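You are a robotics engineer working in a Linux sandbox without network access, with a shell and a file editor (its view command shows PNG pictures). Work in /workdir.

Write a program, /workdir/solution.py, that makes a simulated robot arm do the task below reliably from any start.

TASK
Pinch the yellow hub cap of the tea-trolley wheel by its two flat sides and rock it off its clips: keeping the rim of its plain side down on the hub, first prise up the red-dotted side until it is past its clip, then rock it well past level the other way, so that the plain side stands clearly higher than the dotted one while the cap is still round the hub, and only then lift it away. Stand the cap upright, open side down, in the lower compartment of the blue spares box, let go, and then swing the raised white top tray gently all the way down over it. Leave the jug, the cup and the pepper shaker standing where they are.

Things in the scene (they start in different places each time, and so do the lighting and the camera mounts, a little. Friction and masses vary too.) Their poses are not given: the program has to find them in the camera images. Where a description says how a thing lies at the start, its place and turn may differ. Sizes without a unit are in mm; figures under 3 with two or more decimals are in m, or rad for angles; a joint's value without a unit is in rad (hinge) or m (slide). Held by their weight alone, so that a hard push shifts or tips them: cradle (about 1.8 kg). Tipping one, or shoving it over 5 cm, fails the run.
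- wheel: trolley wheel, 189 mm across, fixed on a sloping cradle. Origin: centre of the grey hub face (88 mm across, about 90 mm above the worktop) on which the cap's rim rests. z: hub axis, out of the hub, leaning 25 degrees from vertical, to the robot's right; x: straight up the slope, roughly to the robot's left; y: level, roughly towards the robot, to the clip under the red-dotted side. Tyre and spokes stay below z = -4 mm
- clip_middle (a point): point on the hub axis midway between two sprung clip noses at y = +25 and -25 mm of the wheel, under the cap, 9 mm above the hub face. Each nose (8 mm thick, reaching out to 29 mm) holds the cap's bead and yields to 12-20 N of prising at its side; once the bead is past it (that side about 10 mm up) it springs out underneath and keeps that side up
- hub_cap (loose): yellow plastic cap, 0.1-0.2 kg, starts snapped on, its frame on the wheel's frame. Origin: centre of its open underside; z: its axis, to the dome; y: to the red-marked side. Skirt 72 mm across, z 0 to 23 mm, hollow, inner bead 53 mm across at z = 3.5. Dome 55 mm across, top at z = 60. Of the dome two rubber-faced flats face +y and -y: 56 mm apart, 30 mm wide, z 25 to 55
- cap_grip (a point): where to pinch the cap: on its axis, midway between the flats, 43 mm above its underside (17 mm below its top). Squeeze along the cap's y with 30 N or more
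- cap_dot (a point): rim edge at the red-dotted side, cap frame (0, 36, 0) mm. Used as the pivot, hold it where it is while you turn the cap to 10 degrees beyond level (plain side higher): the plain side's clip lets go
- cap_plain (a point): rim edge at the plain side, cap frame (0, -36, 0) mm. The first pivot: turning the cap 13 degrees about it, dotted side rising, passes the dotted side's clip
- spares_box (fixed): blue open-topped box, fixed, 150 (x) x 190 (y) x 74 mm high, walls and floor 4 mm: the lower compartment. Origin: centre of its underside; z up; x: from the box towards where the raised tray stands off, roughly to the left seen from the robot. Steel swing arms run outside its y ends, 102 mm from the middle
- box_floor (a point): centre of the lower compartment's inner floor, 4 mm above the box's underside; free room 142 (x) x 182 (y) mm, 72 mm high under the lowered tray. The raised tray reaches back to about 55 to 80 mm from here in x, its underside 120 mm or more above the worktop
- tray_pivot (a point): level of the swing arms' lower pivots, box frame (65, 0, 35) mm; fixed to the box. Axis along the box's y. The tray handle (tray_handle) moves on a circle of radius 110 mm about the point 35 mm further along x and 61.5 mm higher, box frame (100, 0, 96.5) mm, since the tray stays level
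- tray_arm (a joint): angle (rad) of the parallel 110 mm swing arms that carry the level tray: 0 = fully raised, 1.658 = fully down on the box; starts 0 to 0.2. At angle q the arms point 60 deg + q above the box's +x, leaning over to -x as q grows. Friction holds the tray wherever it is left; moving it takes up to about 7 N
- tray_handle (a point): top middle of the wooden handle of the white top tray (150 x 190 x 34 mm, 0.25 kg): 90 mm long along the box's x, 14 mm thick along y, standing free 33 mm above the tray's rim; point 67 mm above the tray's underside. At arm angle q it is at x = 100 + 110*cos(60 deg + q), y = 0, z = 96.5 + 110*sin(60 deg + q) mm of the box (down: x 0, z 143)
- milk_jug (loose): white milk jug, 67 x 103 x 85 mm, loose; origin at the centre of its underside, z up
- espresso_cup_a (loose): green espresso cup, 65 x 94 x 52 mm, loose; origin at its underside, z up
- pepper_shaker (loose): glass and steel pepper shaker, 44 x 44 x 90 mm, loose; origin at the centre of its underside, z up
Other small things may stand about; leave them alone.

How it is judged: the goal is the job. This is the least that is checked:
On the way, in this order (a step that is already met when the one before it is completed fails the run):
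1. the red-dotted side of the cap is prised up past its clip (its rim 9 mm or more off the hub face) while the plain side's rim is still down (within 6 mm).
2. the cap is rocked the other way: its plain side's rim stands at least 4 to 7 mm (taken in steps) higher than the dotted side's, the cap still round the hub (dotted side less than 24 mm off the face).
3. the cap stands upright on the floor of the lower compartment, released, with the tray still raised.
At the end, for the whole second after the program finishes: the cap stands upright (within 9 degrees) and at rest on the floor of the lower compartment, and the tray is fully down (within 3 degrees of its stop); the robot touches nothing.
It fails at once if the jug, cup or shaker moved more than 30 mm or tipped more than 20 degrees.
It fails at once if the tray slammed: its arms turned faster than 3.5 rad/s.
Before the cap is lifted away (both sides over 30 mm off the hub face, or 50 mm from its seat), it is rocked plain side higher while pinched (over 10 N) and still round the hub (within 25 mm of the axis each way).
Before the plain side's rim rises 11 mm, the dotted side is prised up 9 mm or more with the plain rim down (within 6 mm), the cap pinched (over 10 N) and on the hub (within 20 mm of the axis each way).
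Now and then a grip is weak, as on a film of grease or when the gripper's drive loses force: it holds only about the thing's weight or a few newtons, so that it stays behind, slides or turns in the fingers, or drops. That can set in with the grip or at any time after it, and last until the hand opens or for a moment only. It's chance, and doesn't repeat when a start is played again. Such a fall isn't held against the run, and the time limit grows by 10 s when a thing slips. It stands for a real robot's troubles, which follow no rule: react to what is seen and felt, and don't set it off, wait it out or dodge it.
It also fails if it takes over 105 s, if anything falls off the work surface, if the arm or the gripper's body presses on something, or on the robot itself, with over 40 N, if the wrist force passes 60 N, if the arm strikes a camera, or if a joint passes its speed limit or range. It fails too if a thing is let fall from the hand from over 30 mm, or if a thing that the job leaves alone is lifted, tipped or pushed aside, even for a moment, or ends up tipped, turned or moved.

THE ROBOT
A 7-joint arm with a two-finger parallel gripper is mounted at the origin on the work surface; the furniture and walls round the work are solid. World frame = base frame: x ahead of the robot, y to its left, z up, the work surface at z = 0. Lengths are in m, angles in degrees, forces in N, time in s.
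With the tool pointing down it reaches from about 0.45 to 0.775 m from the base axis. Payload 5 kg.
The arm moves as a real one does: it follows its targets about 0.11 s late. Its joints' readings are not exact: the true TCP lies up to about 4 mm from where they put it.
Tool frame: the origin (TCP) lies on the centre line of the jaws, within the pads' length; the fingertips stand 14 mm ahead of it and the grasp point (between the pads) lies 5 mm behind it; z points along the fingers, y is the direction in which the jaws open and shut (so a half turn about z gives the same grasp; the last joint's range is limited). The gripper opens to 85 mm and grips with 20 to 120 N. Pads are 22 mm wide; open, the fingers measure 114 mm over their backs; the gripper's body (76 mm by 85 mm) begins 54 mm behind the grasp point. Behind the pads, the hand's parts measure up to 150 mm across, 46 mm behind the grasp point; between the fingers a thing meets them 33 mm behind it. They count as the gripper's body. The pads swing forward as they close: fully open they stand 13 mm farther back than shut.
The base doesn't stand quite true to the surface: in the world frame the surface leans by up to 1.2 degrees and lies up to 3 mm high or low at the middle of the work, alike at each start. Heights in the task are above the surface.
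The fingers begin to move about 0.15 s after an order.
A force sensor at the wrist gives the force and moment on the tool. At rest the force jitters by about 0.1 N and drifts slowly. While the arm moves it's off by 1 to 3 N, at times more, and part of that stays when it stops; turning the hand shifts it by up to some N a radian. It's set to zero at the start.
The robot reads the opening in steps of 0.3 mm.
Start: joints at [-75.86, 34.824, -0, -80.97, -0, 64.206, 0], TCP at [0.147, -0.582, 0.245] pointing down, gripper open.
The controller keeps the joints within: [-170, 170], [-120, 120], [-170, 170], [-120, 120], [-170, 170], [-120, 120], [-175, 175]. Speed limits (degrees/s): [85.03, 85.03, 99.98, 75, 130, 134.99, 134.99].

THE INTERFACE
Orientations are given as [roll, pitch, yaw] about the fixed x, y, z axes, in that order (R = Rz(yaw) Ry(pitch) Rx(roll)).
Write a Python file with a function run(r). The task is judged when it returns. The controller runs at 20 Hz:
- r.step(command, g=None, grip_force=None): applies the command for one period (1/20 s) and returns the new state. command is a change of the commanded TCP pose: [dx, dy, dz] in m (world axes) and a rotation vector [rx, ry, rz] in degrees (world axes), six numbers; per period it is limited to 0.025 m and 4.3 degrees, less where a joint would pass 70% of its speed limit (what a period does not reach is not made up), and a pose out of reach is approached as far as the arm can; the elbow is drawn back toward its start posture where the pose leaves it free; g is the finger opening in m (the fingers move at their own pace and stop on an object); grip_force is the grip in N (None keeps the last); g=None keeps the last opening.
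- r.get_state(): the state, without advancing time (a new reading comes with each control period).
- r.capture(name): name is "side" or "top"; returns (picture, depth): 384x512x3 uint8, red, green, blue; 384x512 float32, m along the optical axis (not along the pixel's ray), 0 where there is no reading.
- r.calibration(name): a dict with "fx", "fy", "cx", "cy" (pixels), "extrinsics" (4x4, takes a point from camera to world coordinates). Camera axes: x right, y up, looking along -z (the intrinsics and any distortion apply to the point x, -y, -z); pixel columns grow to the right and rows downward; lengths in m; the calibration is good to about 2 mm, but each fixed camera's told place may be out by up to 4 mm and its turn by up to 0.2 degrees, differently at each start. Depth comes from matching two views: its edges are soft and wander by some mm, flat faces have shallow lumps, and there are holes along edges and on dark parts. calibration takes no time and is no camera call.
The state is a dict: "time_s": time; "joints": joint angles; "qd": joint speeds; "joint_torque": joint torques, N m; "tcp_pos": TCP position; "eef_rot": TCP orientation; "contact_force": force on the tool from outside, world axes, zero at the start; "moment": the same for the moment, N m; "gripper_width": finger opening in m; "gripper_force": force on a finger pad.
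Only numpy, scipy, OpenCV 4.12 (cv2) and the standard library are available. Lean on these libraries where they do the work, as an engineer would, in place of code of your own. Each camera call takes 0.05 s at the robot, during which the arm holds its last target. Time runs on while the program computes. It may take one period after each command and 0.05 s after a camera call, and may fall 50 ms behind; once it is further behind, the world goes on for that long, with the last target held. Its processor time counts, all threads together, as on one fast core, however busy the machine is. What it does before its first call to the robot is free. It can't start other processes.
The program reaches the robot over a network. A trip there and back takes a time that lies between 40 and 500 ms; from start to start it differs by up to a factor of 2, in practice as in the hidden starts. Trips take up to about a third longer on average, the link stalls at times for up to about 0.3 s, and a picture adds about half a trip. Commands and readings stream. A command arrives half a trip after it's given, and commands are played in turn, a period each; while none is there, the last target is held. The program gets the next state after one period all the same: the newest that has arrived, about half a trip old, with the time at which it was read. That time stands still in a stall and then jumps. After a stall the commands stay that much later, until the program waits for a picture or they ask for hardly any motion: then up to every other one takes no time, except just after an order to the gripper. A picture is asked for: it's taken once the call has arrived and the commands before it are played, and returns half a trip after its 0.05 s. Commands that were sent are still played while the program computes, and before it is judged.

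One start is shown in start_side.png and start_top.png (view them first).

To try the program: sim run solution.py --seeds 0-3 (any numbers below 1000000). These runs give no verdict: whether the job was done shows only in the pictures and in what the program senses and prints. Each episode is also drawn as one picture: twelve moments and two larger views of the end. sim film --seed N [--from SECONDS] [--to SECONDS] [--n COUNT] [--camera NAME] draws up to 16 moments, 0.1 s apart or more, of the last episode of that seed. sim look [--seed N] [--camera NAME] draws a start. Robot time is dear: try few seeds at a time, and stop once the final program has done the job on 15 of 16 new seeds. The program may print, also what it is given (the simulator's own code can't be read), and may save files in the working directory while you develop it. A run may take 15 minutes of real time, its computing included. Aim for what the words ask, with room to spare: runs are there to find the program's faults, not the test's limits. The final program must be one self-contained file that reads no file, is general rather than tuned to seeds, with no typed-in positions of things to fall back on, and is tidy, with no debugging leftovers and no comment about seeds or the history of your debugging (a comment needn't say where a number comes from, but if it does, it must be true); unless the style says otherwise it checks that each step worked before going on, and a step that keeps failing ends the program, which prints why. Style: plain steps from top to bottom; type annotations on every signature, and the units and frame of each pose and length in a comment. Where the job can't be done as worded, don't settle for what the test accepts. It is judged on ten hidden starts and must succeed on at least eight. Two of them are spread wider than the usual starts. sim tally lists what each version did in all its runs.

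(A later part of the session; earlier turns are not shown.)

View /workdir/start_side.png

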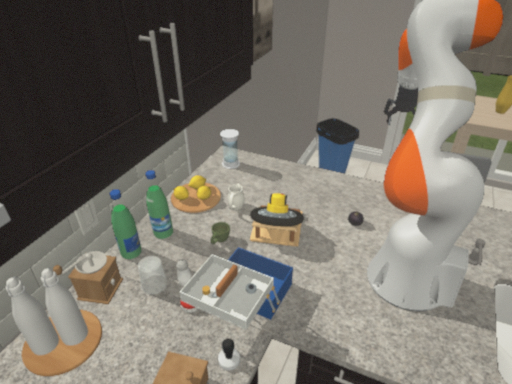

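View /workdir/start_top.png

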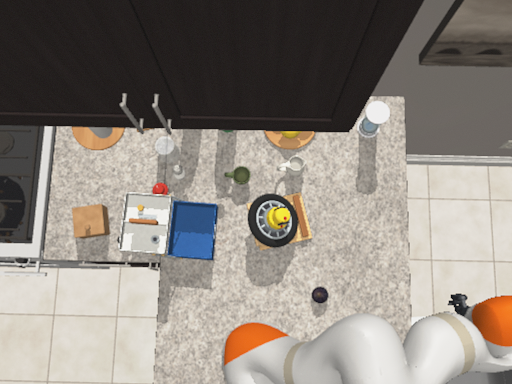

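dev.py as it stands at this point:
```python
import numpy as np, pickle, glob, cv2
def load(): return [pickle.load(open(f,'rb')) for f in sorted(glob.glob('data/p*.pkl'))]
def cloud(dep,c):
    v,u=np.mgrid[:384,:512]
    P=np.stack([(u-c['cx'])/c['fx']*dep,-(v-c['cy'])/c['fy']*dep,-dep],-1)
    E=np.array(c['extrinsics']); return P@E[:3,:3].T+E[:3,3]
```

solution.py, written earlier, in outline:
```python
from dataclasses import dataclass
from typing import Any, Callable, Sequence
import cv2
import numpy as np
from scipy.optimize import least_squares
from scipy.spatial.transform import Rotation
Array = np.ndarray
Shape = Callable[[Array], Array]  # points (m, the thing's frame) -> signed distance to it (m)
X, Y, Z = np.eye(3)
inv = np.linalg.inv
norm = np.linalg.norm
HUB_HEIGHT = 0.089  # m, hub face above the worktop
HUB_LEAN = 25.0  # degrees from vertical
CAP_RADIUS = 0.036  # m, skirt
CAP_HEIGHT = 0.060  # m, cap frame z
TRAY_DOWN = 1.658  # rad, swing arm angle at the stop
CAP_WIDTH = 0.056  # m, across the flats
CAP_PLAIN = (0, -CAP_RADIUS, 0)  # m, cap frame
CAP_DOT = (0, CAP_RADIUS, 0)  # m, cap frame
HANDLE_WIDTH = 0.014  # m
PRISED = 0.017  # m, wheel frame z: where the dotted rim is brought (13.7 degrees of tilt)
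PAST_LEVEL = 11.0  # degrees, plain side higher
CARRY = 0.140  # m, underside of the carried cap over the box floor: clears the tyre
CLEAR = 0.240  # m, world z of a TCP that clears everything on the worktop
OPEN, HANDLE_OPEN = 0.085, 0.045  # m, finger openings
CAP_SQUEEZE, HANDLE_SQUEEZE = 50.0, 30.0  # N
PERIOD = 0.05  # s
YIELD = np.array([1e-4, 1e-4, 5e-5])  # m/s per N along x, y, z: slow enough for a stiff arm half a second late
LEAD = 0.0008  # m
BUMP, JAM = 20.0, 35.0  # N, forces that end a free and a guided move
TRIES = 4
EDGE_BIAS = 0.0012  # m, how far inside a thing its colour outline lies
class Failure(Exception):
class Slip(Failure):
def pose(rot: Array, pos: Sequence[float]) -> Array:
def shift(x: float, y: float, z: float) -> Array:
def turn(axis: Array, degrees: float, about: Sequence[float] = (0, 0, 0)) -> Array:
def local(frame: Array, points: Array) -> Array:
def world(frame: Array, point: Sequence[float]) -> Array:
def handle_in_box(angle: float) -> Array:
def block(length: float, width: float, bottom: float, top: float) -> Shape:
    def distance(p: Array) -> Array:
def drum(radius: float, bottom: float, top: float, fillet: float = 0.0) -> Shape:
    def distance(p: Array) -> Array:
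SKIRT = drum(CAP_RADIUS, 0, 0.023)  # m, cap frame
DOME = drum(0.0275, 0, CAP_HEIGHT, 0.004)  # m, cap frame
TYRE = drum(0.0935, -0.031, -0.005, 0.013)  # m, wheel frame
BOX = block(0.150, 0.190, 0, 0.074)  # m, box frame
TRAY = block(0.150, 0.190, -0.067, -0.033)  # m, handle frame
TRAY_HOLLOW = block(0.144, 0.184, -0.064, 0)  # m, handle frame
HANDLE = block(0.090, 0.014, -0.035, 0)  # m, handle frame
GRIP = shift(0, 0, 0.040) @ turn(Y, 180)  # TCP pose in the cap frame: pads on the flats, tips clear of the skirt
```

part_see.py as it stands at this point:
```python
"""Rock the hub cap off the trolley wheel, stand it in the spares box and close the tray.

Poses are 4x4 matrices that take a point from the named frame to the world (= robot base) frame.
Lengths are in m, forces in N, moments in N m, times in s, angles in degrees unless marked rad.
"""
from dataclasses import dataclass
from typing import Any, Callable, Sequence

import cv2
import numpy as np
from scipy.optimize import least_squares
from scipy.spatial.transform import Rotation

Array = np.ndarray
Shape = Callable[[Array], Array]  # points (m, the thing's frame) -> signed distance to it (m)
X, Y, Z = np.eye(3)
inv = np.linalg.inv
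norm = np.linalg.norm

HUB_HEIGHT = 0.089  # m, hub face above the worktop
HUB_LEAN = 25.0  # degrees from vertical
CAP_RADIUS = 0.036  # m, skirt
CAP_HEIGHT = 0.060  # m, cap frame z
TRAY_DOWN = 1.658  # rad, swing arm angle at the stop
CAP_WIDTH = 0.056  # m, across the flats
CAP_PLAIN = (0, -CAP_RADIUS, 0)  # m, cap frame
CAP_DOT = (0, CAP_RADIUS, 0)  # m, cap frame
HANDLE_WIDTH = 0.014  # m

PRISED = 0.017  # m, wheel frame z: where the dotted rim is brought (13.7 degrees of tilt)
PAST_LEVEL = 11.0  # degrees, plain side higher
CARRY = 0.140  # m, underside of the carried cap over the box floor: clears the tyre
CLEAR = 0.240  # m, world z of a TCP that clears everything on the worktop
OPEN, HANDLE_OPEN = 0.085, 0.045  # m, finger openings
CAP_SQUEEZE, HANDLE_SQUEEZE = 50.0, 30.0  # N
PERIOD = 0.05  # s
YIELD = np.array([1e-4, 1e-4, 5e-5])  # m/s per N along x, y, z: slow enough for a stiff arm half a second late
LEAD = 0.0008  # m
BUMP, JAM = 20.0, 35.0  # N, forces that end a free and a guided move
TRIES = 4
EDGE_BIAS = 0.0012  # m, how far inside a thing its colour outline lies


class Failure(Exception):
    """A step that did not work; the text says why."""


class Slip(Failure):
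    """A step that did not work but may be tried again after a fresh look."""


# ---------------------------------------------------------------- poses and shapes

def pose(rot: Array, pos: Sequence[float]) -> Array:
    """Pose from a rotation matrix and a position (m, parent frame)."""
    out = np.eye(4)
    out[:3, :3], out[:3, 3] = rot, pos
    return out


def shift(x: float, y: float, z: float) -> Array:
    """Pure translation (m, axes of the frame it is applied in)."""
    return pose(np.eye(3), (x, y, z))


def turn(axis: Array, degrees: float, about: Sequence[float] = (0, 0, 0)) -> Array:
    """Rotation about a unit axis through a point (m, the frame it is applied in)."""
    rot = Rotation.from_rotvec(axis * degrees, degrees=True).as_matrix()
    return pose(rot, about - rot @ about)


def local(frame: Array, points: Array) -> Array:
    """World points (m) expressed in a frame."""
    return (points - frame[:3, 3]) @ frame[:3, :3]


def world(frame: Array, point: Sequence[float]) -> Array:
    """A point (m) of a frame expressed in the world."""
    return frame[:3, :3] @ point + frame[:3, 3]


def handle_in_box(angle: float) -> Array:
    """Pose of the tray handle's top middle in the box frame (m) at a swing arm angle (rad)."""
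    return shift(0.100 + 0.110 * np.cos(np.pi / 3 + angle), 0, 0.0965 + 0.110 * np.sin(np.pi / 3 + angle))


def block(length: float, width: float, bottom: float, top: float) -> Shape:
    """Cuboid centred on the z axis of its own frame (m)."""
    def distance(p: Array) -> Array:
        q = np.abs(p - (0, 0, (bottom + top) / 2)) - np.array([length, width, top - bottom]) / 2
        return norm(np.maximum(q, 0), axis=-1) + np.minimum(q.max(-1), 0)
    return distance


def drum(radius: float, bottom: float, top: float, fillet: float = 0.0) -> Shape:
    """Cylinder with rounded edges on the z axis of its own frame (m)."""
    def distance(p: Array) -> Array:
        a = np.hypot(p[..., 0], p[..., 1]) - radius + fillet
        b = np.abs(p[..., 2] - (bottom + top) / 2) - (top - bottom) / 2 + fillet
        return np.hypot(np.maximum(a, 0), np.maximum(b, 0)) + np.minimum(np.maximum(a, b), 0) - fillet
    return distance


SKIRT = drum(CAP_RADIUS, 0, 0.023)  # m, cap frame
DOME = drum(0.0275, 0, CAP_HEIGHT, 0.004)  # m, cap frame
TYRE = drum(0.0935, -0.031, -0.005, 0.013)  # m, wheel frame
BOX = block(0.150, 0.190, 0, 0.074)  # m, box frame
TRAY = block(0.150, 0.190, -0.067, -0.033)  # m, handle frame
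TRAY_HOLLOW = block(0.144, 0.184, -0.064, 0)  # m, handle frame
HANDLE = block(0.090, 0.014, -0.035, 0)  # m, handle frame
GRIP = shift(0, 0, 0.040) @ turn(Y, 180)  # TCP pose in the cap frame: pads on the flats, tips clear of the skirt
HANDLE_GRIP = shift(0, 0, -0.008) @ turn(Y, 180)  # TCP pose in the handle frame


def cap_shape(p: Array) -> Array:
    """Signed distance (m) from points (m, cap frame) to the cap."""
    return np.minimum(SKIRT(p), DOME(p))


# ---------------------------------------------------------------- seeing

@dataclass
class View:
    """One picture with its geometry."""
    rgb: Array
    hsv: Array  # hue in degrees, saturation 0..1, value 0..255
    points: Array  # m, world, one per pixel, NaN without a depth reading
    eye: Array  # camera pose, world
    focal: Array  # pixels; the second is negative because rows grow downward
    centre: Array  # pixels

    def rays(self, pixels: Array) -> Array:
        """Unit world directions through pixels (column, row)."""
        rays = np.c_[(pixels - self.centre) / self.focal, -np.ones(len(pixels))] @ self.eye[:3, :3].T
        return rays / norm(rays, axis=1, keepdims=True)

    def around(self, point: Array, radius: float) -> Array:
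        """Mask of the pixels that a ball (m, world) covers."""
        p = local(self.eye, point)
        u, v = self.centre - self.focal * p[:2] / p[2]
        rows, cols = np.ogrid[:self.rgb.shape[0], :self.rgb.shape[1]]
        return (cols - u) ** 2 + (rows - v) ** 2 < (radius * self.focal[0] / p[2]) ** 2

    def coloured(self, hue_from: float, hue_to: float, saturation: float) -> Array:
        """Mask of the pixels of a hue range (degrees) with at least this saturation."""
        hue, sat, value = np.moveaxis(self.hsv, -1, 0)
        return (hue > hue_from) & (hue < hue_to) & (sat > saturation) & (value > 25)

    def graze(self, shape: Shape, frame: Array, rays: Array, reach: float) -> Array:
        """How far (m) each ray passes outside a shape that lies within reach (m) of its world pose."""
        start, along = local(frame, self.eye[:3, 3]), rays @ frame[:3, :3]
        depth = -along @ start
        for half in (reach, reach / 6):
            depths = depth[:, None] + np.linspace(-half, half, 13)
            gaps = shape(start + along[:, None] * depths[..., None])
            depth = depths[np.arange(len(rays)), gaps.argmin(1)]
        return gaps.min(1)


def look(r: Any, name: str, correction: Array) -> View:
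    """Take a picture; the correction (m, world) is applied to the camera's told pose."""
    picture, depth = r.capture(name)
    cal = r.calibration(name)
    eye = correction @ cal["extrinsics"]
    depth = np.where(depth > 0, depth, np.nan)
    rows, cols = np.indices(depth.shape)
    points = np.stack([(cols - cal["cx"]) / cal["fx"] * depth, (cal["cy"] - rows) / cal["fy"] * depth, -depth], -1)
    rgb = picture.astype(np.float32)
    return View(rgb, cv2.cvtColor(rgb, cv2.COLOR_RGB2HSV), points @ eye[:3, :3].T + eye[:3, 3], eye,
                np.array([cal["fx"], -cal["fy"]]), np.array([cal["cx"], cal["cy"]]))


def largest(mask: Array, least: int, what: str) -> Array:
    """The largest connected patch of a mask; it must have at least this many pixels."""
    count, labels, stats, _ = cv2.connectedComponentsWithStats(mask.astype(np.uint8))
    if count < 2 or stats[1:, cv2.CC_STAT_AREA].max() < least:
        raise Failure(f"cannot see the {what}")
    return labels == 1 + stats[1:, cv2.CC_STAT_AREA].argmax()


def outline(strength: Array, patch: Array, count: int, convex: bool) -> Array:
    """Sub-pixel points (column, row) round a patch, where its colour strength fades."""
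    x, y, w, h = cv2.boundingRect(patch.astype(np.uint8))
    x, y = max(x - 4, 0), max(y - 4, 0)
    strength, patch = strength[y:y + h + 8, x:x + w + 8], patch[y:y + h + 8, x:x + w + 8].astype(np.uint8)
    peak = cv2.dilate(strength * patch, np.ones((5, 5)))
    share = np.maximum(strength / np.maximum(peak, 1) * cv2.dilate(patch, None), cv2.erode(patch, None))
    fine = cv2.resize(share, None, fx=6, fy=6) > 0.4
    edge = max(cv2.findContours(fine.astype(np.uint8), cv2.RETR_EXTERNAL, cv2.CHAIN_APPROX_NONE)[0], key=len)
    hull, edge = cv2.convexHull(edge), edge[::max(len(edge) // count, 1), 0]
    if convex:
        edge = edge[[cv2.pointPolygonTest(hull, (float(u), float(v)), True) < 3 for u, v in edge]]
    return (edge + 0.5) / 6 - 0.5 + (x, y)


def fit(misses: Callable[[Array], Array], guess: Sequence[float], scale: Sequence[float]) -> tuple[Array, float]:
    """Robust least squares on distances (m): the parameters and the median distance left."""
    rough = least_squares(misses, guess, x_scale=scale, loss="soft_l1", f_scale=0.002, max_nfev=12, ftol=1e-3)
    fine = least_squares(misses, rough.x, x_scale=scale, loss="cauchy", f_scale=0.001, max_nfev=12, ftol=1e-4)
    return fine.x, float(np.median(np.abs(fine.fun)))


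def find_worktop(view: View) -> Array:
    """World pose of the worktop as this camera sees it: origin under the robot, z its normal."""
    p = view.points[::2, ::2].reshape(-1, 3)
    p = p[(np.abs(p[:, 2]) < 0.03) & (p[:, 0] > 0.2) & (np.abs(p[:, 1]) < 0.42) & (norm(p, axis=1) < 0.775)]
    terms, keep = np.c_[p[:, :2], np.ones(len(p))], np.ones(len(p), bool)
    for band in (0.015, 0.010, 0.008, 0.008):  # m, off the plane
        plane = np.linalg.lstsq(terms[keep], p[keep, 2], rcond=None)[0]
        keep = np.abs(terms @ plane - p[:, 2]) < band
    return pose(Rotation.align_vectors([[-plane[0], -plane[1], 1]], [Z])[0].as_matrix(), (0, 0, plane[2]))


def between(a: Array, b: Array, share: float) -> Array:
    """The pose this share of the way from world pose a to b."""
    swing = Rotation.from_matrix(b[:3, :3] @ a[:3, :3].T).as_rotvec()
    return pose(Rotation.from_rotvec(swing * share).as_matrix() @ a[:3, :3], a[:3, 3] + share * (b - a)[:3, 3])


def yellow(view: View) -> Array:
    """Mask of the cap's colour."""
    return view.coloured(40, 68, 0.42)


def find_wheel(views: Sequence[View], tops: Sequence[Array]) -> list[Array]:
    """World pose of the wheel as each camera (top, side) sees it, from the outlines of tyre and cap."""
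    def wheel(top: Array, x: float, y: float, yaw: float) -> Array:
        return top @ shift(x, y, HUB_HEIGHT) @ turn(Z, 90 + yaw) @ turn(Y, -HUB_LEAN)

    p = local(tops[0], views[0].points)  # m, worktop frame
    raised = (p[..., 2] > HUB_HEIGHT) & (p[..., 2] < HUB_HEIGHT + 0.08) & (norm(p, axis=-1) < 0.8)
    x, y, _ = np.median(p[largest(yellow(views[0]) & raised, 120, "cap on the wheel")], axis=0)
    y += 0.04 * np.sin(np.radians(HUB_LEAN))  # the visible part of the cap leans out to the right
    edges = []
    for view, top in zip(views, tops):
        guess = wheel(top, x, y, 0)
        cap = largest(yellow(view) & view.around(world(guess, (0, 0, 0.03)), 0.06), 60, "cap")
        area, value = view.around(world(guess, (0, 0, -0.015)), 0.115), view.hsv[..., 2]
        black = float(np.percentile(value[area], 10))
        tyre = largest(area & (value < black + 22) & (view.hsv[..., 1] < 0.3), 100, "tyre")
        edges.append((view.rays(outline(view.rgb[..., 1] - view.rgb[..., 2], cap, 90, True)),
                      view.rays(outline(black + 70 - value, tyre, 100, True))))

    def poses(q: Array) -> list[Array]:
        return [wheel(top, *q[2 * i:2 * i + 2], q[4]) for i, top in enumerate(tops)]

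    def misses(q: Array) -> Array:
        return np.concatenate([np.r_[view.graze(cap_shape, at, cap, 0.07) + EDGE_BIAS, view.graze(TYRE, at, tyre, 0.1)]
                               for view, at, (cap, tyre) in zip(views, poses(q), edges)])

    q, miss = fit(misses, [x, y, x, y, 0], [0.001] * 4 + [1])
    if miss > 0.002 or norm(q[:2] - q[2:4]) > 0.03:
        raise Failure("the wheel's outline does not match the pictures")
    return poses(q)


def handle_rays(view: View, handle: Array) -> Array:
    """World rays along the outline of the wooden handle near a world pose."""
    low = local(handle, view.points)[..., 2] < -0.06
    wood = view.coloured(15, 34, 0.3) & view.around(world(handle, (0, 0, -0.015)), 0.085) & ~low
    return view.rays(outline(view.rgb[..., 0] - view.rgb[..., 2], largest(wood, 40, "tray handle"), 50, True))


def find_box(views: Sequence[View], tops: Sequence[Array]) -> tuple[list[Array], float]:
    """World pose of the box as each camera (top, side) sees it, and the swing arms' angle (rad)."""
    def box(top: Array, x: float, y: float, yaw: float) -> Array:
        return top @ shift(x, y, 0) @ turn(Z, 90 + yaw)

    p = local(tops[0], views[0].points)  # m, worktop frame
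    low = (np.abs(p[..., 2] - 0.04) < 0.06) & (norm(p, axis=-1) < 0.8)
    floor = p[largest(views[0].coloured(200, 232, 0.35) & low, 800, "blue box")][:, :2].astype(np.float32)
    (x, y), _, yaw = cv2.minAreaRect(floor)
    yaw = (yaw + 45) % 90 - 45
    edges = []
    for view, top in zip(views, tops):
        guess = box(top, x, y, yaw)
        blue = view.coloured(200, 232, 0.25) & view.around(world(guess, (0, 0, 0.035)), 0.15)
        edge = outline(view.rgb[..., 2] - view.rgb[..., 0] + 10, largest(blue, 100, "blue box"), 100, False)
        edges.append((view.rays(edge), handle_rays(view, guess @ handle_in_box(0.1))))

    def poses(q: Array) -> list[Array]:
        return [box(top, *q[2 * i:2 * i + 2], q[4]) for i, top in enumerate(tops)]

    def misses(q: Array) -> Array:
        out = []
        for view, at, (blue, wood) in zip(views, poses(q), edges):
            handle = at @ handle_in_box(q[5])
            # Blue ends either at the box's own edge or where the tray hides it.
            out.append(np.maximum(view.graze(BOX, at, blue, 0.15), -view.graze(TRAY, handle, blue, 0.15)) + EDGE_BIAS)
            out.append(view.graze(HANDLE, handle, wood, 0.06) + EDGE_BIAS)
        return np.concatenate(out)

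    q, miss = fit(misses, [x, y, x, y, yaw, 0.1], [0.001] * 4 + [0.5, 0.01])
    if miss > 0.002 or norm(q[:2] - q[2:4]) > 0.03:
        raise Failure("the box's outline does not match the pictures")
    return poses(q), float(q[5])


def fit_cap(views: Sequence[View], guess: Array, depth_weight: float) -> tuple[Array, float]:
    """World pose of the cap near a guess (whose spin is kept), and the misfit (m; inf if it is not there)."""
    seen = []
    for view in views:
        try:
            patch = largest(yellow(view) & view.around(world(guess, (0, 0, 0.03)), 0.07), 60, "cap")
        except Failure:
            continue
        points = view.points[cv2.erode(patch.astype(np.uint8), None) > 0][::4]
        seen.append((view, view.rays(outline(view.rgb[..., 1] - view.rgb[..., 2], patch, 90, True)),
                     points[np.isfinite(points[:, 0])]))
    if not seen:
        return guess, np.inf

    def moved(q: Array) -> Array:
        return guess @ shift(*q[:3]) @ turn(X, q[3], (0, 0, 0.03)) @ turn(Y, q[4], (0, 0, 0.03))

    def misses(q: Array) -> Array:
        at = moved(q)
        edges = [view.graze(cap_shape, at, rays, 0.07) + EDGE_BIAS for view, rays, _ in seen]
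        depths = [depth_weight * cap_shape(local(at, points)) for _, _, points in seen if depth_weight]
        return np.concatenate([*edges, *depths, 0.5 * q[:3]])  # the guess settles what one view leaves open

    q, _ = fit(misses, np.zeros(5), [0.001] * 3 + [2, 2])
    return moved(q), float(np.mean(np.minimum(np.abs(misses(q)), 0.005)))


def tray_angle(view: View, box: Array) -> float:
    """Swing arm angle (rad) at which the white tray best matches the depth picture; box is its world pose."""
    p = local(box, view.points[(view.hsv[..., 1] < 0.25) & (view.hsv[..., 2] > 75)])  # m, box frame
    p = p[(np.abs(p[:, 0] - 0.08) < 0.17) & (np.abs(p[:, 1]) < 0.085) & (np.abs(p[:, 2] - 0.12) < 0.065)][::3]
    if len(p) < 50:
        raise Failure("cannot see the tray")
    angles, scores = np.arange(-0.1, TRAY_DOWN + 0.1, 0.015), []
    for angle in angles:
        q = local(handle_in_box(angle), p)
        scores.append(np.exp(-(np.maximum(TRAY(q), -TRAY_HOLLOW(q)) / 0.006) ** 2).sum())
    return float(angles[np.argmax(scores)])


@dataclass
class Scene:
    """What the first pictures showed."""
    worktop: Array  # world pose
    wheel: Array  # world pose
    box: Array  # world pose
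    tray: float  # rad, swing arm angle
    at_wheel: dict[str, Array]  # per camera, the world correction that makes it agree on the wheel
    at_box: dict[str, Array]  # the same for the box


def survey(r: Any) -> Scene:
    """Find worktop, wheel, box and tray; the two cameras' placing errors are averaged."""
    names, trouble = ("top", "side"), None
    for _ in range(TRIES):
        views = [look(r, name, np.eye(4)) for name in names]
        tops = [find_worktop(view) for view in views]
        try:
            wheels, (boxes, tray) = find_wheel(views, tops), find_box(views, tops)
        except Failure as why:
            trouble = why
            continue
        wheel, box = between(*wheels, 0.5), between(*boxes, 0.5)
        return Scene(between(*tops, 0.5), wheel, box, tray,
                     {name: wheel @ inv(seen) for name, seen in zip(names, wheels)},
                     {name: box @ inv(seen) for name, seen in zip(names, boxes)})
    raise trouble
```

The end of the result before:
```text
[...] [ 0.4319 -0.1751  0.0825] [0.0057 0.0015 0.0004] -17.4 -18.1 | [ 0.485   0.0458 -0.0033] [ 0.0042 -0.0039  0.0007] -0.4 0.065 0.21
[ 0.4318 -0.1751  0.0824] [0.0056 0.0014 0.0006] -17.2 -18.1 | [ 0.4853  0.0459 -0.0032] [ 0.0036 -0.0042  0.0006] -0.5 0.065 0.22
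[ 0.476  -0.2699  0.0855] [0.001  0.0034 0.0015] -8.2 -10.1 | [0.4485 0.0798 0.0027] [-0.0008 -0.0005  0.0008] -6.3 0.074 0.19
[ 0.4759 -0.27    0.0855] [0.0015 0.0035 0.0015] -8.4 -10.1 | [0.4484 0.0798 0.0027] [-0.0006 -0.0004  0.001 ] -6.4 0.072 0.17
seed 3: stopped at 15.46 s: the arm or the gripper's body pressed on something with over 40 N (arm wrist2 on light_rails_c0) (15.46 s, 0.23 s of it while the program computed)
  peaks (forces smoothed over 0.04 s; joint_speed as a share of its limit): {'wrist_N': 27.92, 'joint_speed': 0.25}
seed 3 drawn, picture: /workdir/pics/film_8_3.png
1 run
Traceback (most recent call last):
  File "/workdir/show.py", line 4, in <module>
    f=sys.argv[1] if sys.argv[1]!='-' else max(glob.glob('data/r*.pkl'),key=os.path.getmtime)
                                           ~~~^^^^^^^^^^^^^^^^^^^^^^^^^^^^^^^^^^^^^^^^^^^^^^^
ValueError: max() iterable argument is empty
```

```bash
cd /workdir; sim film --seed 3 --from 12 --to 15.5 --n 4 --camera side; cat > v5.py <<'E'
from dev import *
D=load()
im=np.zeros((700,1500,3),np.uint8)
for x in D:
  for n,col in (('top',(0,255,0)),('side',(0,128,255))):
    for k in range(3):
      dep=x[n][k][1];P=cloud(dep,x['cal_'+n]);p=P[(dep>0)&(P[...,2]>.3)&(P[...,2]<.65)&(P[...,0]>.55)&(P[...,0]<.9)&(abs(P[...,1])<.35)]
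      u=((p[:,0]-.55)*2000).astype(int);v=((.65-p[:,2])*2000).astype(int);k=abs(p[:,1])<.2;im[v[k],u[k]]=col
      k=p[:,0]<.7;im[v[k],(750+(.35-p[k,1])*1000).astype(int)]=col
for z in np.arange(.3,.65,.05):
    cv2.line(im,(0,int((.65-z)*2000)),(1500,int((.65-z)*2000)),(80,80,80));cv2.putText(im,'%.2f'%z,(0,int((.65-z)*2000)),0,.5,(255,255,255))
for z in np.arange(.55,.9,.05): cv2.line(im,(int((z-.55)*2000),0),(int((z-.55)*2000),700),(80,80,80));cv2.putText(im,'%.2f'%z,(int((z-.55)*2000),20),0,.5,(255,255,255))
for y in np.arange(-.3,.35,.1): cv2.putText(im,'%.1f'%y,(int(750+(.35-y)*1000),20),0,.5,(255,255,255))
cv2.imwrite('pics/cup.png',im)
E
python3 v5.py; ls -t pics | head -3
```

View /workdir/pics/cup.png

View /workdir/pics/film_8_3.png

```text
picture: /workdir/pics/part_0_3.png
cup.png
part_0_3.png
film_8_3.png
```

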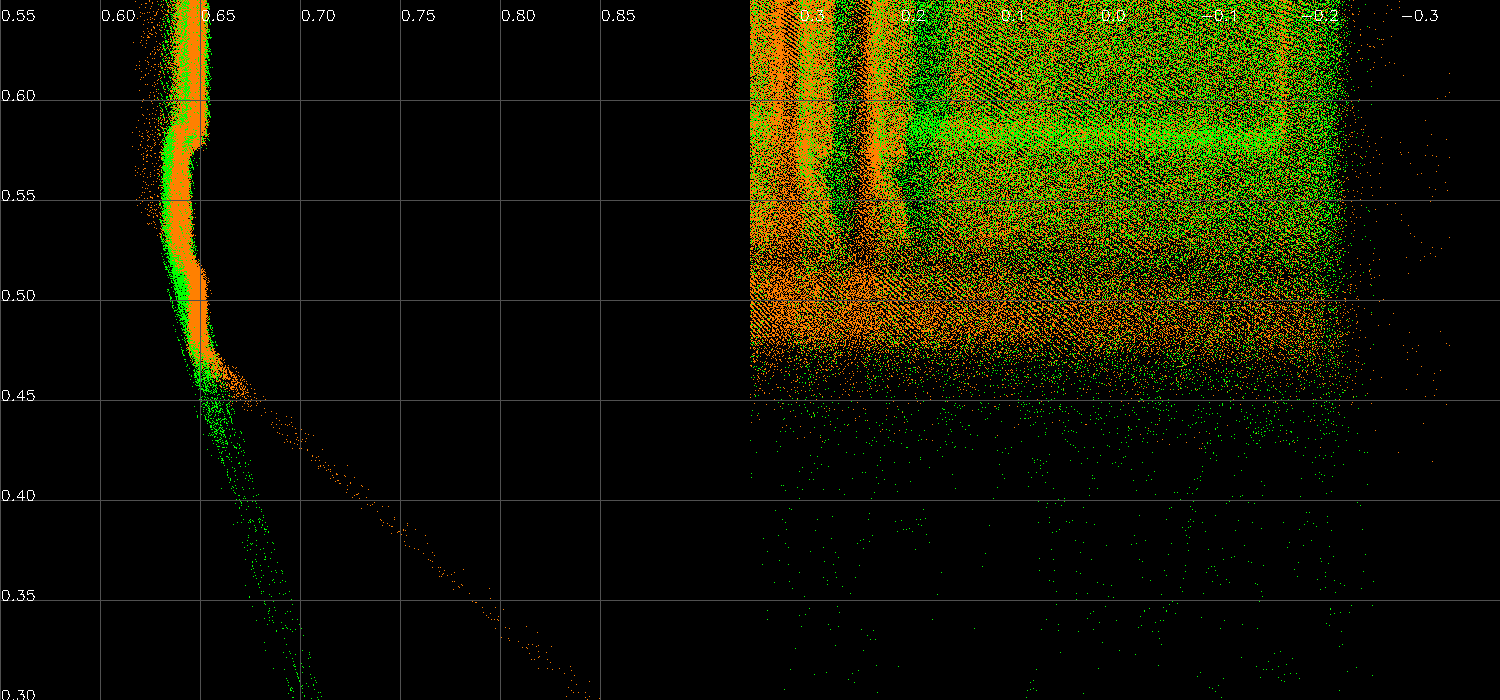

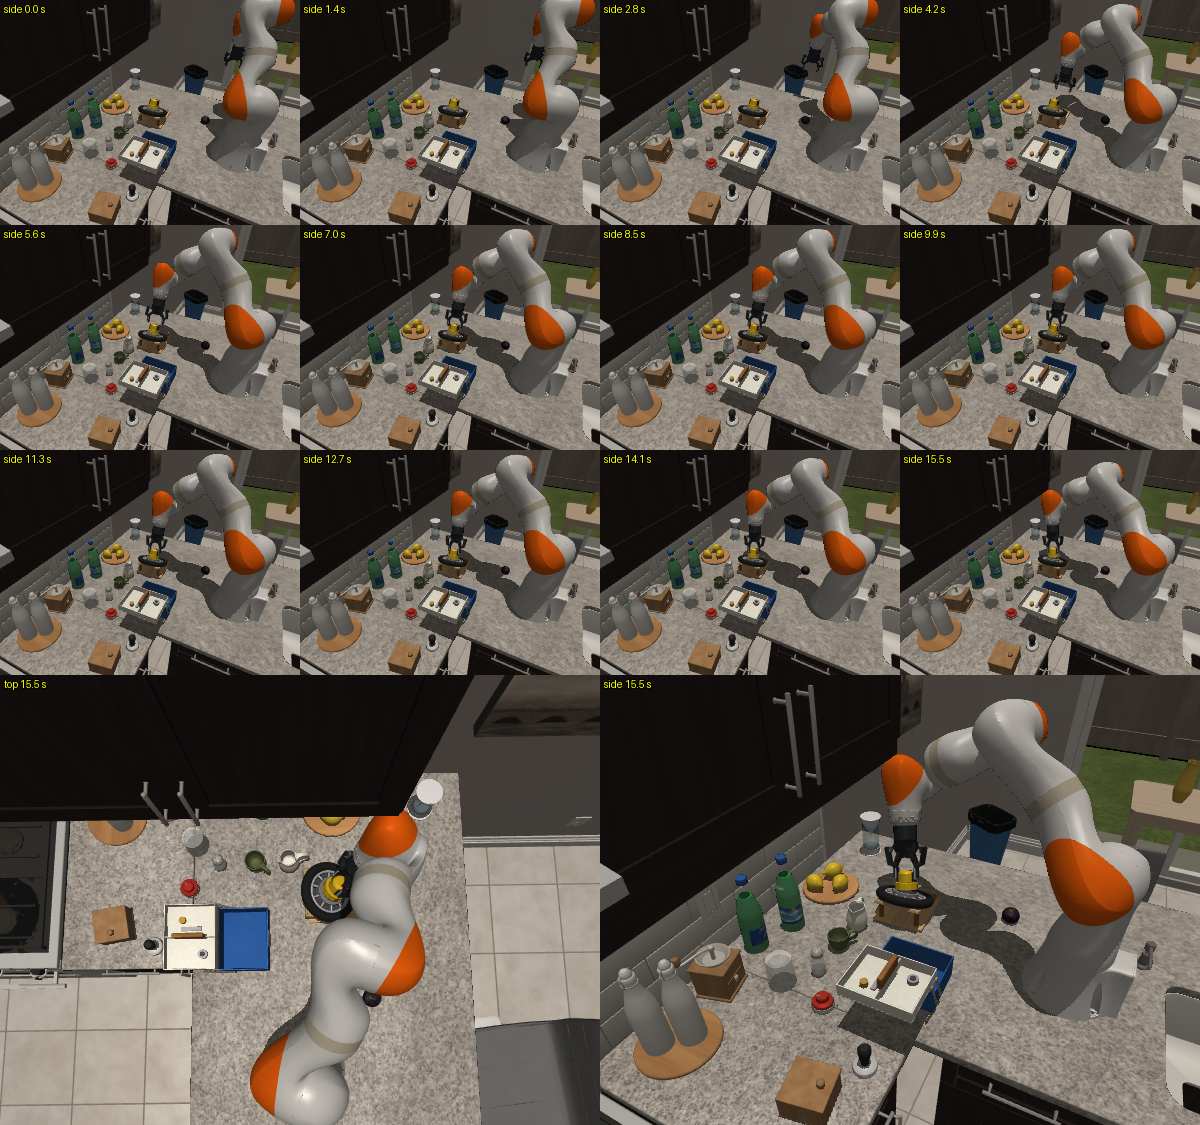

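```bash
cd /workdir; cat > v6.py <<'E'
from dev import *
from solution import *
d=pickle.load(open(sorted(glob.glob('data/e*.pkl'))[0],'rb'))
def tcp(s): return pose(Rotation.from_euler('xyz',s['eef_rot'],degrees=True).as_matrix(),s['tcp_pos'])
def link(s,n):
    q=s['joints'];T=np.eye(4)
    for ax,a,l in list(zip((Z,Y,Z,-Y,Z,Y),q,(.36,0,.42,0,.4,0)))[:n]: T=T@turn(ax,a)@shift(0,0,l)
    return T
im=np.zeros((600,1800,3),np.uint8)
S=[(d['L'][min(k+1,len(d['L'])-1)][4],n,c[1],d['cal'][n]) for k,n,c in d['C']]
for s,n,dep,cal in S:
    T=link(s,6);print(np.round(local(T,s['tcp_pos']),4),np.round(s['joints']))
    P=cloud(dep,cal)[dep>0];p=local(T,P);p=p[norm(p,axis=1)<.15];col=(0,255,0) if n=='top' else (0,128,255)
    for j,(a,b) in enumerate(((0,2),(1,2),(0,1))): im[(300+p[:,b]*2000).astype(int),(600*j+300+p[:,a]*2000).astype(int)]=col
im=cv2.dilate(im,np.ones((2,2)))
for j in range(3):
    for r in (.06,.08,.1): cv2.circle(im,(600*j+300,300),int(r*2000),(120,120,120))
cv2.imwrite('pics/cup.png',im)
x=load()[0]
for n in ('top','side'):
    dep=x[n][0][1];p=cloud(dep,x['cal_'+n])[dep>0];p=p[(p[:,0]>.55)&(p[:,0]<.62)&(p[:,2]>.35)&(p[:,2]<.8)&(p[:,1]>0)]
    print(n,np.percentile(p,[1,10,30,50,70,90,99],axis=0).T.round(3))
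E
python3 v6.py
```

View /workdir/pics/cup.png

```text
[0.     0.     0.2854] [-76.  35.   0. -81.  -0.  64.   0.]
[0.     0.     0.2854] [-76.  35.   0. -81.  -0.  64.   0.]
[-0.      0.      0.2854] [-45.  41.  13. -99.  20.  52.  57.]
[0.     0.     0.2854] [-39.  47.  10. -85.  14.  70.  64.]
[0.     0.     0.2854] [ -52.   34.   17. -109.   28.   42.   48.]
[0.     0.     0.2854] [ -53.   32.   16. -107.   27.   46.   49.]
[0.     0.     0.2854] [ -53.   32.   16. -107.   27.   46.   49.]
top [[0.603 0.604 0.607 0.609 0.613 0.617 0.62 ]
 [0.222 0.224 0.227 0.29  0.293 0.299 0.308]
 [0.553 0.582 0.623 0.664 0.701 0.735 0.746]]
side [[0.604 0.606 0.608 0.61  0.613 0.617 0.62 ]
 [0.2   0.214 0.222 0.281 0.29  0.294 0.694]
 [0.556 0.574 0.612 0.654 0.695 0.733 0.746]]
```

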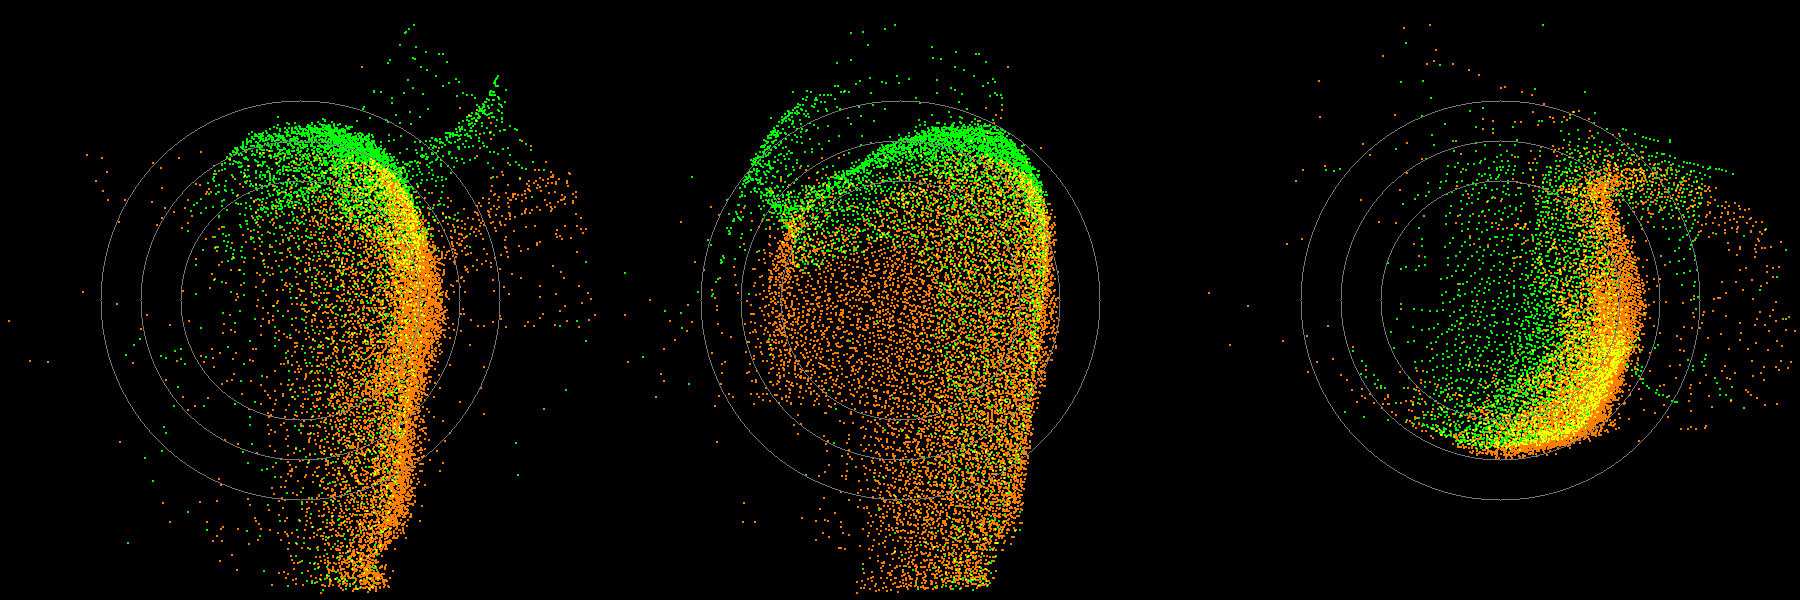

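```bash
cd /workdir; python3 - <<'E'
s=open('part_see.py').read()
a=s.index('GRIP = shift(0, 0, 0.040)');b=s.index('def cap_shape')
s=s[:a]+'''WRIST = drum(0.080, -0.375, -0.150, 0.040)  # m, tool frame: envelope of the arm's wrist


def grasp(height: float, lean: float) -> Array:
    """TCP pose in a thing's frame: jaws along its y, grasp point this high (m) on its z, hand leaning to its -x.

    The pads' lower corners keep their height as the hand leans (degrees).
    """
    return shift(0, 0, height + 0.011 * np.sin(np.radians(lean))) @ turn(Y, 180 - lean) @ shift(0, 0, 0.005)


'''+s[b:]
s=s.replace('''HANDLE_WIDTH = 0.014  # m
''','''CAP_GRIP = 0.045  # m, cap frame z: 2 mm over the middle of the grip keeps the fingertips off the skirt
HANDLE_WIDTH = 0.014  # m
HANDLE_GRIP = -0.003  # m, handle frame z: the fingertips stay above the tray's rim
''')
s=s.replace('''    tray: float  # rad, swing arm angle
''','''    tray: float  # rad, swing arm angle
    overhead: Array  # m, world: points of the furniture at wrist height
''')
s=s.replace('''        return Scene(between(*tops, 0.5), wheel, box, tray,
''','''        p = np.concatenate([view.points[::2, ::2].reshape(-1, 3) for view in views])  # m, world
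        overhead = p[(np.abs(p - (0.60, 0, 0.55)) < (0.15, 0.6, 0.2)).all(1)]
        return Scene(between(*tops, 0.5), wheel, box, tray, overhead,
''')
s+='''
def room(shape: Shape, tool: Array, points: Array) -> float:
    """Gap (m) between a part of the arm at a world TCP pose and world points, a few stray ones ignored."""
    return float(np.partition(np.r_[shape(local(tool, points)), np.ones(12)], 11)[11])


def clear_grasp(scene: Scene, height: float, frames: Sequence[Array]) -> Array:
    """The least leaning grasp that keeps the wrist off the furniture while the thing passes these world poses."""
    grasps = [grasp(height, lean) for lean in range(0, 26, 5)]
    gaps = [min(0.02, *(room(WRIST, frame @ hold, scene.overhead) for frame in frames)) for hold in grasps]
    if max(gaps) < -0.005:
        raise Failure("the furniture leaves no room for the wrist")
    return grasps[np.argmax(gaps)]

'''
open('part_see.py','w').write(s)
E
cat > t5.py <<'E'
from dev import load
from part_see import *
class R:
    def __init__(s,x,k):s.x=x;s.k=k
    def capture(s,n):return s.x[n][s.k]
    def calibration(s,n):return s.x['cal_'+n]
np.set_printoptions(precision=0,suppress=True,linewidth=200)
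def fr(W): return [W@shift(-.05,0,.035),W@shift(0,0,.026),W@turn(X,13.7,CAP_PLAIN)]
for x in load():
    sc=survey(R(x,0));W=sc.wheel
    print(W[:2,3]*1e3,[np.array([room(WRIST,f@grasp(.045,l),sc.overhead)*1e3 for f in fr(W)]) for l in (0,5,10,15)],len(sc.overhead))
for hx,hy,yaw in((.54,-.05,20),(.56,-.03,25),(.56,-.1,0),(.56,-.15,25),(.52,-.03,-20)):
    W=shift(hx,hy,.089)@turn(Z,90+yaw)@turn(Y,-25)
    print(hx,hy,yaw,[np.array([room(WRIST,f@grasp(.045,l),sc.overhead)*1e3 for f in fr(W)]) for l in (0,10,15,20,25)])
for hx,hy,yaw in((.49,.04,0),(.51,.1,0),(.51,.1,-12),(.53,.05,-12),(.53,.15,0),(.5,.2,-12)):
    B=shift(hx,hy,0)@turn(Z,90+yaw)
    print(hx,hy,yaw,[np.array([room(WRIST,f@grasp(-.003,l),sc.overhead)*1e3 for f in (B@shift(0,0,.24),B@handle_in_box(.1)@shift(0,0,.035),B@handle_in_box(.6))]) for l in (0,10,15,20,25)])
E
python3 t5.py
```

```text
[505. -60.] [array([37., 28.,  5.]), array([51., 34., 15.]), array([69., 45., 24.]), array([92., 62., 43.])] 9384
[ 468. -307.] [array([297., 254., 228.]), array([317., 273., 251.]), array([334., 289., 269.]), array([349., 305., 288.])] 9761
[ 470. -169.] [array([212., 177., 122.]), array([232., 195., 147.]), array([249., 211., 172.]), array([265., 228., 195.])] 9168
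[534. -93.] [array([75., 49., 16.]), array([94., 65., 32.]), array([117.,  84.,  55.]), array([141., 103.,  83.])] 9244
[ 435. -174.] [array([239., 204., 146.]), array([258., 221., 169.]), array([277., 239., 194.]), array([291., 254., 219.])] 9165
[ 477. -268.] [array([245., 203., 164.]), array([264., 222., 190.]), array([280., 238., 214.]), array([295., 252., 232.])] 9346
0.54 -0.05 20 [array([ -5., -10., -19.]), array([27.,  1., -2.]), array([50., 17., 19.]), array([76., 37., 39.]), array([98., 63., 64.])]
0.56 -0.03 25 [array([-16., -24., -13.]), array([ 8., -8., 18.]), array([31.,  1., 28.]), array([57., 20., 45.]), array([79., 41., 66.])]
0.56 -0.1 0 [array([59., 28., -5.]), array([102.,  63.,  36.]), array([122.,  85.,  63.]), array([144., 105.,  91.]), array([165., 127., 112.])]
0.56 -0.15 25 [array([47.,  7.,  3.]), array([100.,  55.,  50.]), array([122.,  78.,  76.]), array([144., 101.,  99.]), array([161., 123., 116.])]
0.52 -0.03 -20 [array([129., 108.,  37.]), array([159., 132.,  69.]), array([176., 148.,  89.]), array([192., 161., 113.]), array([207., 176., 136.])]
0.49 0.04 0 [array([66., 49., 68.]), array([66., 67., 67.]), array([66., 67., 68.]), array([67., 67., 70.]), array([67., 67., 71.])]
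0.51 0.1 0 [array([47., 28., 41.]), array([46., 30., 48.]), array([47., 41., 48.]), array([47., 47., 49.]), array([46., 47., 51.])]
0.51 0.1 -12 [array([47.,  0., 24.]), array([57., 13., 41.]), array([64., 30., 47.]), array([70., 40., 53.]), array([75., 46., 61.])]
0.53 0.05 -12 [array([ 26., -11.,   9.]), array([39.,  8., 20.]), array([43., 14., 27.]), array([49., 19., 34.]), array([54., 26., 43.])]
0.53 0.15 0 [array([25.,  7., 22.]), array([27., 10., 24.]), array([26., 11., 28.]), array([27., 19., 31.]), array([29., 27., 33.])]
0.5 0.2 -12 [array([34., 19., 25.]), array([65., 18., 41.]), array([73., 26., 48.]), array([79., 34., 59.]), array([84., 43., 69.])]
```

```bash
cd /workdir; sed -i 's/p = np.concatenate(\[view.points\[::2, ::2\].reshape(-1, 3) for view in views\])/p = np.concatenate([view.points.reshape(-1, 3) for view in views])/; s/np.ones(12)\], 11)\[11\]/np.ones(5)], 4)[4]/' part_see.py; cat >> t5.py <<'E'
W=survey(R(load()[3],0)).wheel
print([round(1e3*room(WRIST,W@turn(X,12.5,CAP_PLAIN)@grasp(.045,0),survey(R(x,k)).overhead)) for x in load() for k in (0,1)])
E
python3 t5.py
```

```text
[505. -60.] [array([ 21.,  19., -22.]), array([ 31.,  20., -26.]), array([ 40.,  27., -25.]), array([ 50.,  35., -27.])] 37475
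[ 468. -307.] [array([278., 236., 196.]), array([295., 252., 222.]), array([311., 269., 245.]), array([326., 284., 263.])] 38928
[ 470. -169.] [array([202., 170., 108.]), array([217., 184., 130.]), array([231., 198., 151.]), array([245., 211., 173.])] 36787
[534. -93.] [array([ 56.,  36., -17.]), array([72., 46., -9.]), array([91., 59., 12.]), array([103.,  76.,  39.])] 36940
[ 435. -174.] [array([228., 196., 135.]), array([240., 209., 154.]), array([253., 221., 170.]), array([265., 233., 185.])] 36485
[ 477. -268.] [array([204., 176., 106.]), array([220., 189., 127.]), array([235., 202., 148.]), array([249., 216., 171.])] 37329
0.54 -0.05 20 [array([-23., -20., -55.]), array([ -5., -18., -38.]), array([  2.,  -8., -33.]), array([15.,  5., -9.]), array([30., 22.,  2.])]
0.56 -0.03 25 [array([-34., -38., -64.]), array([-33., -29., -45.]), array([-25., -27., -23.]), array([-11., -18., -16.]), array([-1., -8.,  3.])]
0.56 -0.1 0 [array([ 47.,  22., -34.]), array([65., 47., -2.]), array([77., 61.,  5.]), array([92., 69., 24.]), array([105.,  79.,  43.])]
0.56 -0.15 25 [array([-20., -14., -42.]), array([ -1., -10., -29.]), array([ 22.,  -5., -23.]), array([44., 10., -5.]), array([70., 31., 20.])]
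0.52 -0.03 -20 [array([126., 105.,  31.]), array([154., 129.,  59.]), array([168., 143.,  79.]), array([180., 154.,  98.]), array([190., 162., 120.])]
0.49 0.04 0 [array([65., 43., 65.]), array([64., 64., 64.]), array([64., 65., 66.]), array([64., 64., 69.]), array([64., 65., 70.])]
0.51 0.1 0 [array([45., 18., 31.]), array([45., 24., 46.]), array([46., 36., 47.]), array([45., 45., 46.]), array([44., 46., 48.])]
0.51 0.1 -12 [array([ 45., -11.,  14.]), array([56.,  7., 39.]), array([63., 24., 45.]), array([68., 38., 50.]), array([73., 44., 57.])]
0.53 0.05 -12 [array([ 25., -23.,   7.]), array([37.,  6., 17.]), array([41., 13., 24.]), array([47., 17., 32.]), array([52., 23., 41.])]
0.53 0.15 0 [array([21., -2., 11.]), array([25., -1., 15.]), array([24.,  1., 25.]), array([25., 10., 28.]), array([27., 23., 31.])]
0.5 0.2 -12 [array([29., 10., 17.]), array([60., 10., 30.]), array([71., 21., 37.]), array([77., 24., 50.]), array([82., 33., 66.])]
[-15, -11, -14, -22, -21, -20, -15, -25, -23, -20, -22, -22]
```

```bash
cd /workdir; python3 - <<'E'
s=open('part_see.py').read()
a=s.index('        p = np.concatenate([view.points.reshape');b=s.index('        return Scene(')
s=s[:a]+s[b:]
s=s.replace("tray, overhead,","tray, find_overhead(views),")
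s=s.replace('''@dataclass
class Scene''','''def find_overhead(views: Sequence[View]) -> Array:
    """World points (m) of the furniture that hangs over the far side of the worktop at wrist height."""
    points = []
    for view in views:
        distance = np.nan_to_num(norm(view.points - view.eye[:3, 3], axis=-1)).astype(np.float32)
        points.append(view.points[cv2.dilate(distance, None) - distance < 0.05])  # not the smear behind an edge
    p = np.concatenate(points)
    p = p[(np.abs(p - (0.60, 0, 0.55)) < (0.15, 0.6, 0.2)).all(1)]
    return np.r_[p, p - (0, 0.015, 0.015)]  # depth pictures wear away the lower and the right edge


@dataclass
class Scene''')
open('part_see.py','w').write(s)
E
python3 t5.py
```

```text
[505. -60.] [array([ 10.,  15., -27.]), array([ 18.,  13., -26.]), array([ 34.,  17., -16.]), array([54., 27.,  4.])] 74340
[ 468. -307.] [array([266., 222., 192.]), array([280., 238., 212.]), array([296., 254., 230.]), array([310., 269., 249.])] 77354
[ 470. -169.] [array([194., 163.,  97.]), array([208., 177., 119.]), array([221., 189., 139.]), array([234., 201., 159.])] 73000
[534. -93.] [array([ 46.,  29., -31.]), array([ 59.,  38., -27.]), array([76., 48., -5.]), array([94., 62., 18.])] 73402
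[ 435. -174.] [array([219., 188., 126.]), array([234., 201., 146.]), array([247., 214., 167.]), array([259., 226., 187.])] 72530
[ 477. -268.] [array([206., 178., 118.]), array([218., 187., 139.]), array([229., 197., 151.]), array([240., 209., 163.])] 74038
0.54 -0.05 20 [array([-29., -25., -27.]), array([-10., -22., -10.]), array([ -1., -11.,  -2.]), array([ 0.,  2., 16.]), array([ 8., 21., 37.])]
0.56 -0.03 25 [array([-37., -37., -29.]), array([-22., -29.,  10.]), array([ -9., -22.,  23.]), array([  3., -15.,  36.]), array([ 2.,  7., 53.])]
0.56 -0.1 0 [array([ 36.,  14., -32.]), array([65., 41., -6.]), array([74., 57., -1.]), array([86., 66.,  7.]), array([100.,  77.,  24.])]
0.56 -0.15 25 [array([-17., -25., -26.]), array([ -2., -14., -23.]), array([  8.,  -9., -25.]), array([ 25.,  -4., -17.]), array([48., 11.,  5.])]
0.52 -0.03 -20 [array([122., 101.,  26.]), array([149., 125.,  54.]), array([163., 137.,  72.]), array([178., 152.,  94.]), array([193., 166., 116.])]
0.49 0.04 0 [array([64., 38., 60.]), array([64., 59., 64.]), array([64., 64., 64.]), array([64., 63., 66.]), array([64., 64., 68.])]
0.51 0.1 0 [array([44., 18., 21.]), array([44., 18., 40.]), array([45., 27., 45.]), array([45., 39., 45.]), array([44., 45., 45.])]
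0.51 0.1 -12 [array([ 44., -11.,   4.]), array([54.,  1., 35.]), array([61., 16., 44.]), array([67., 32., 49.]), array([72., 42., 54.])]
0.53 0.05 -12 [array([ 24., -31.,   4.]), array([36.,  3., 17.]), array([41., 11., 22.]), array([46., 17., 30.]), array([51., 21., 38.])]
0.53 0.15 0 [array([13., -4.,  7.]), array([24., -1.,  5.]), array([24., -4., 15.]), array([24.,  2., 26.]), array([26., 13., 28.])]
0.5 0.2 -12 [array([25., 10., 12.]), array([52.,  8., 26.]), array([68., 16., 30.]), array([76., 22., 41.]), array([81., 27., 56.])]
[-21, -23, -24, -29, -25, -29, -31, -14, -29, -32, -23, -21]
```

```bash
cd /workdir; python3 - <<'E'
s=open('part_see.py').read()
s=s.replace('''    p = p[(np.abs(p - (0.60, 0, 0.55)) < (0.15, 0.6, 0.2)).all(1)]
    return np.r_[p, p - (0, 0.015, 0.015)]  # depth pictures wear away the lower and the right edge
''','''    return p[(np.abs(p - (0.60, 0, 0.55)) < (0.15, 0.6, 0.2)).all(1)]
''')
open('part_see.py','w').write(s)
E
cat >> t5.py <<'E'
for x in load():
    p=survey(R(x,0)).overhead;k=p[:,2]<.5;print(np.sort(p[:,2])[[0,4,20,100]]*1e3,np.sort(p[k,1])[[0,4,20]]*1e3,np.sort(p[p[:,1]<-.15,2])[[0,4,20,100]]*1e3)
E
python3 t5.py
```

```text
[505. -60.] [array([ 21.,  20., -15.]), array([ 34.,  21., -11.]), array([51., 28.,  4.]), array([73., 42., 23.])] 37170
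[ 468. -307.] [array([280., 236., 208.]), array([296., 252., 228.]), array([311., 269., 247.]), array([326., 284., 266.])] 38677
[ 470. -169.] [array([204., 172., 109.]), array([220., 185., 132.]), array([234., 199., 153.]), array([248., 213., 175.])] 36500
[534. -93.] [array([ 56.,  36., -17.]), array([72., 46., -9.]), array([91., 59., 12.]), array([111.,  76.,  39.])] 36701
[ 435. -174.] [array([230., 196., 137.]), array([245., 210., 159.]), array([259., 224., 181.]), array([273., 237., 201.])] 36265
[ 477. -268.] [array([231., 191., 149.]), array([245., 206., 171.]), array([259., 219., 190.]), array([273., 232., 208.])] 37019
0.54 -0.05 20 [array([-14., -16., -13.]), array([ 6., -6.,  3.]), array([19.,  6., 18.]), array([44., 22., 35.]), array([68., 30., 42.])]
0.56 -0.03 25 [array([-26., -29., -15.]), array([ -5., -20.,  20.]), array([ 4., -9., 36.]), array([24., 11., 50.]), array([51., 29., 62.])]
0.56 -0.1 0 [array([ 50.,  22., -14.]), array([80., 56.,  2.]), array([99., 67., 30.]), array([118.,  82.,  57.]), array([136., 101.,  83.])]
0.56 -0.15 25 [array([23., -5., -7.]), array([67., 24., 18.]), array([88., 46., 43.]), array([109.,  67.,  68.]), array([128.,  88.,  91.])]
0.52 -0.03 -20 [array([127., 105.,  35.]), array([156., 130.,  64.]), array([172., 144.,  84.]), array([188., 159., 107.]), array([203., 175., 128.])]
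0.49 0.04 0 [array([65., 43., 65.]), array([64., 64., 64.]), array([64., 65., 66.]), array([64., 64., 69.]), array([64., 65., 70.])]
0.51 0.1 0 [array([45., 18., 31.]), array([45., 24., 46.]), array([46., 36., 47.]), array([45., 45., 46.]), array([44., 46., 48.])]
0.51 0.1 -12 [array([ 45., -11.,  14.]), array([56.,  7., 39.]), array([63., 24., 45.]), array([68., 38., 50.]), array([73., 44., 57.])]
0.53 0.05 -12 [array([ 25., -23.,   7.]), array([37.,  6., 17.]), array([41., 13., 24.]), array([47., 17., 32.]), array([52., 23., 41.])]
0.53 0.15 0 [array([21., -2., 11.]), array([25., -1., 15.]), array([24.,  1., 25.]), array([25., 10., 28.]), array([27., 23., 31.])]
0.5 0.2 -12 [array([29., 10., 17.]), array([60., 10., 30.]), array([71., 21., 37.]), array([77., 24., 50.]), array([82., 33., 66.])]
[-5, -11, -14, -20, -15, -20, -15, -3, -19, -15, -8, -7]
[352. 416. 442. 466.] [-249. -231. -216.] [430. 455. 468. 497.]
[378. 426. 445. 463.] [-271. -248. -230.] [426. 447. 464. 488.]
[432. 436. 447. 464.] [-258. -248. -222.] [443. 450. 468. 496.]
[405. 433. 452. 469.] [-257. -244. -225.] [417. 455. 478. 498.]
[396. 433. 439. 463.] [-240. -233. -220.] [430. 438. 471. 498.]
[361. 419. 443. 464.] [-338. -239. -222.] [361. 453. 471. 495.]
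```

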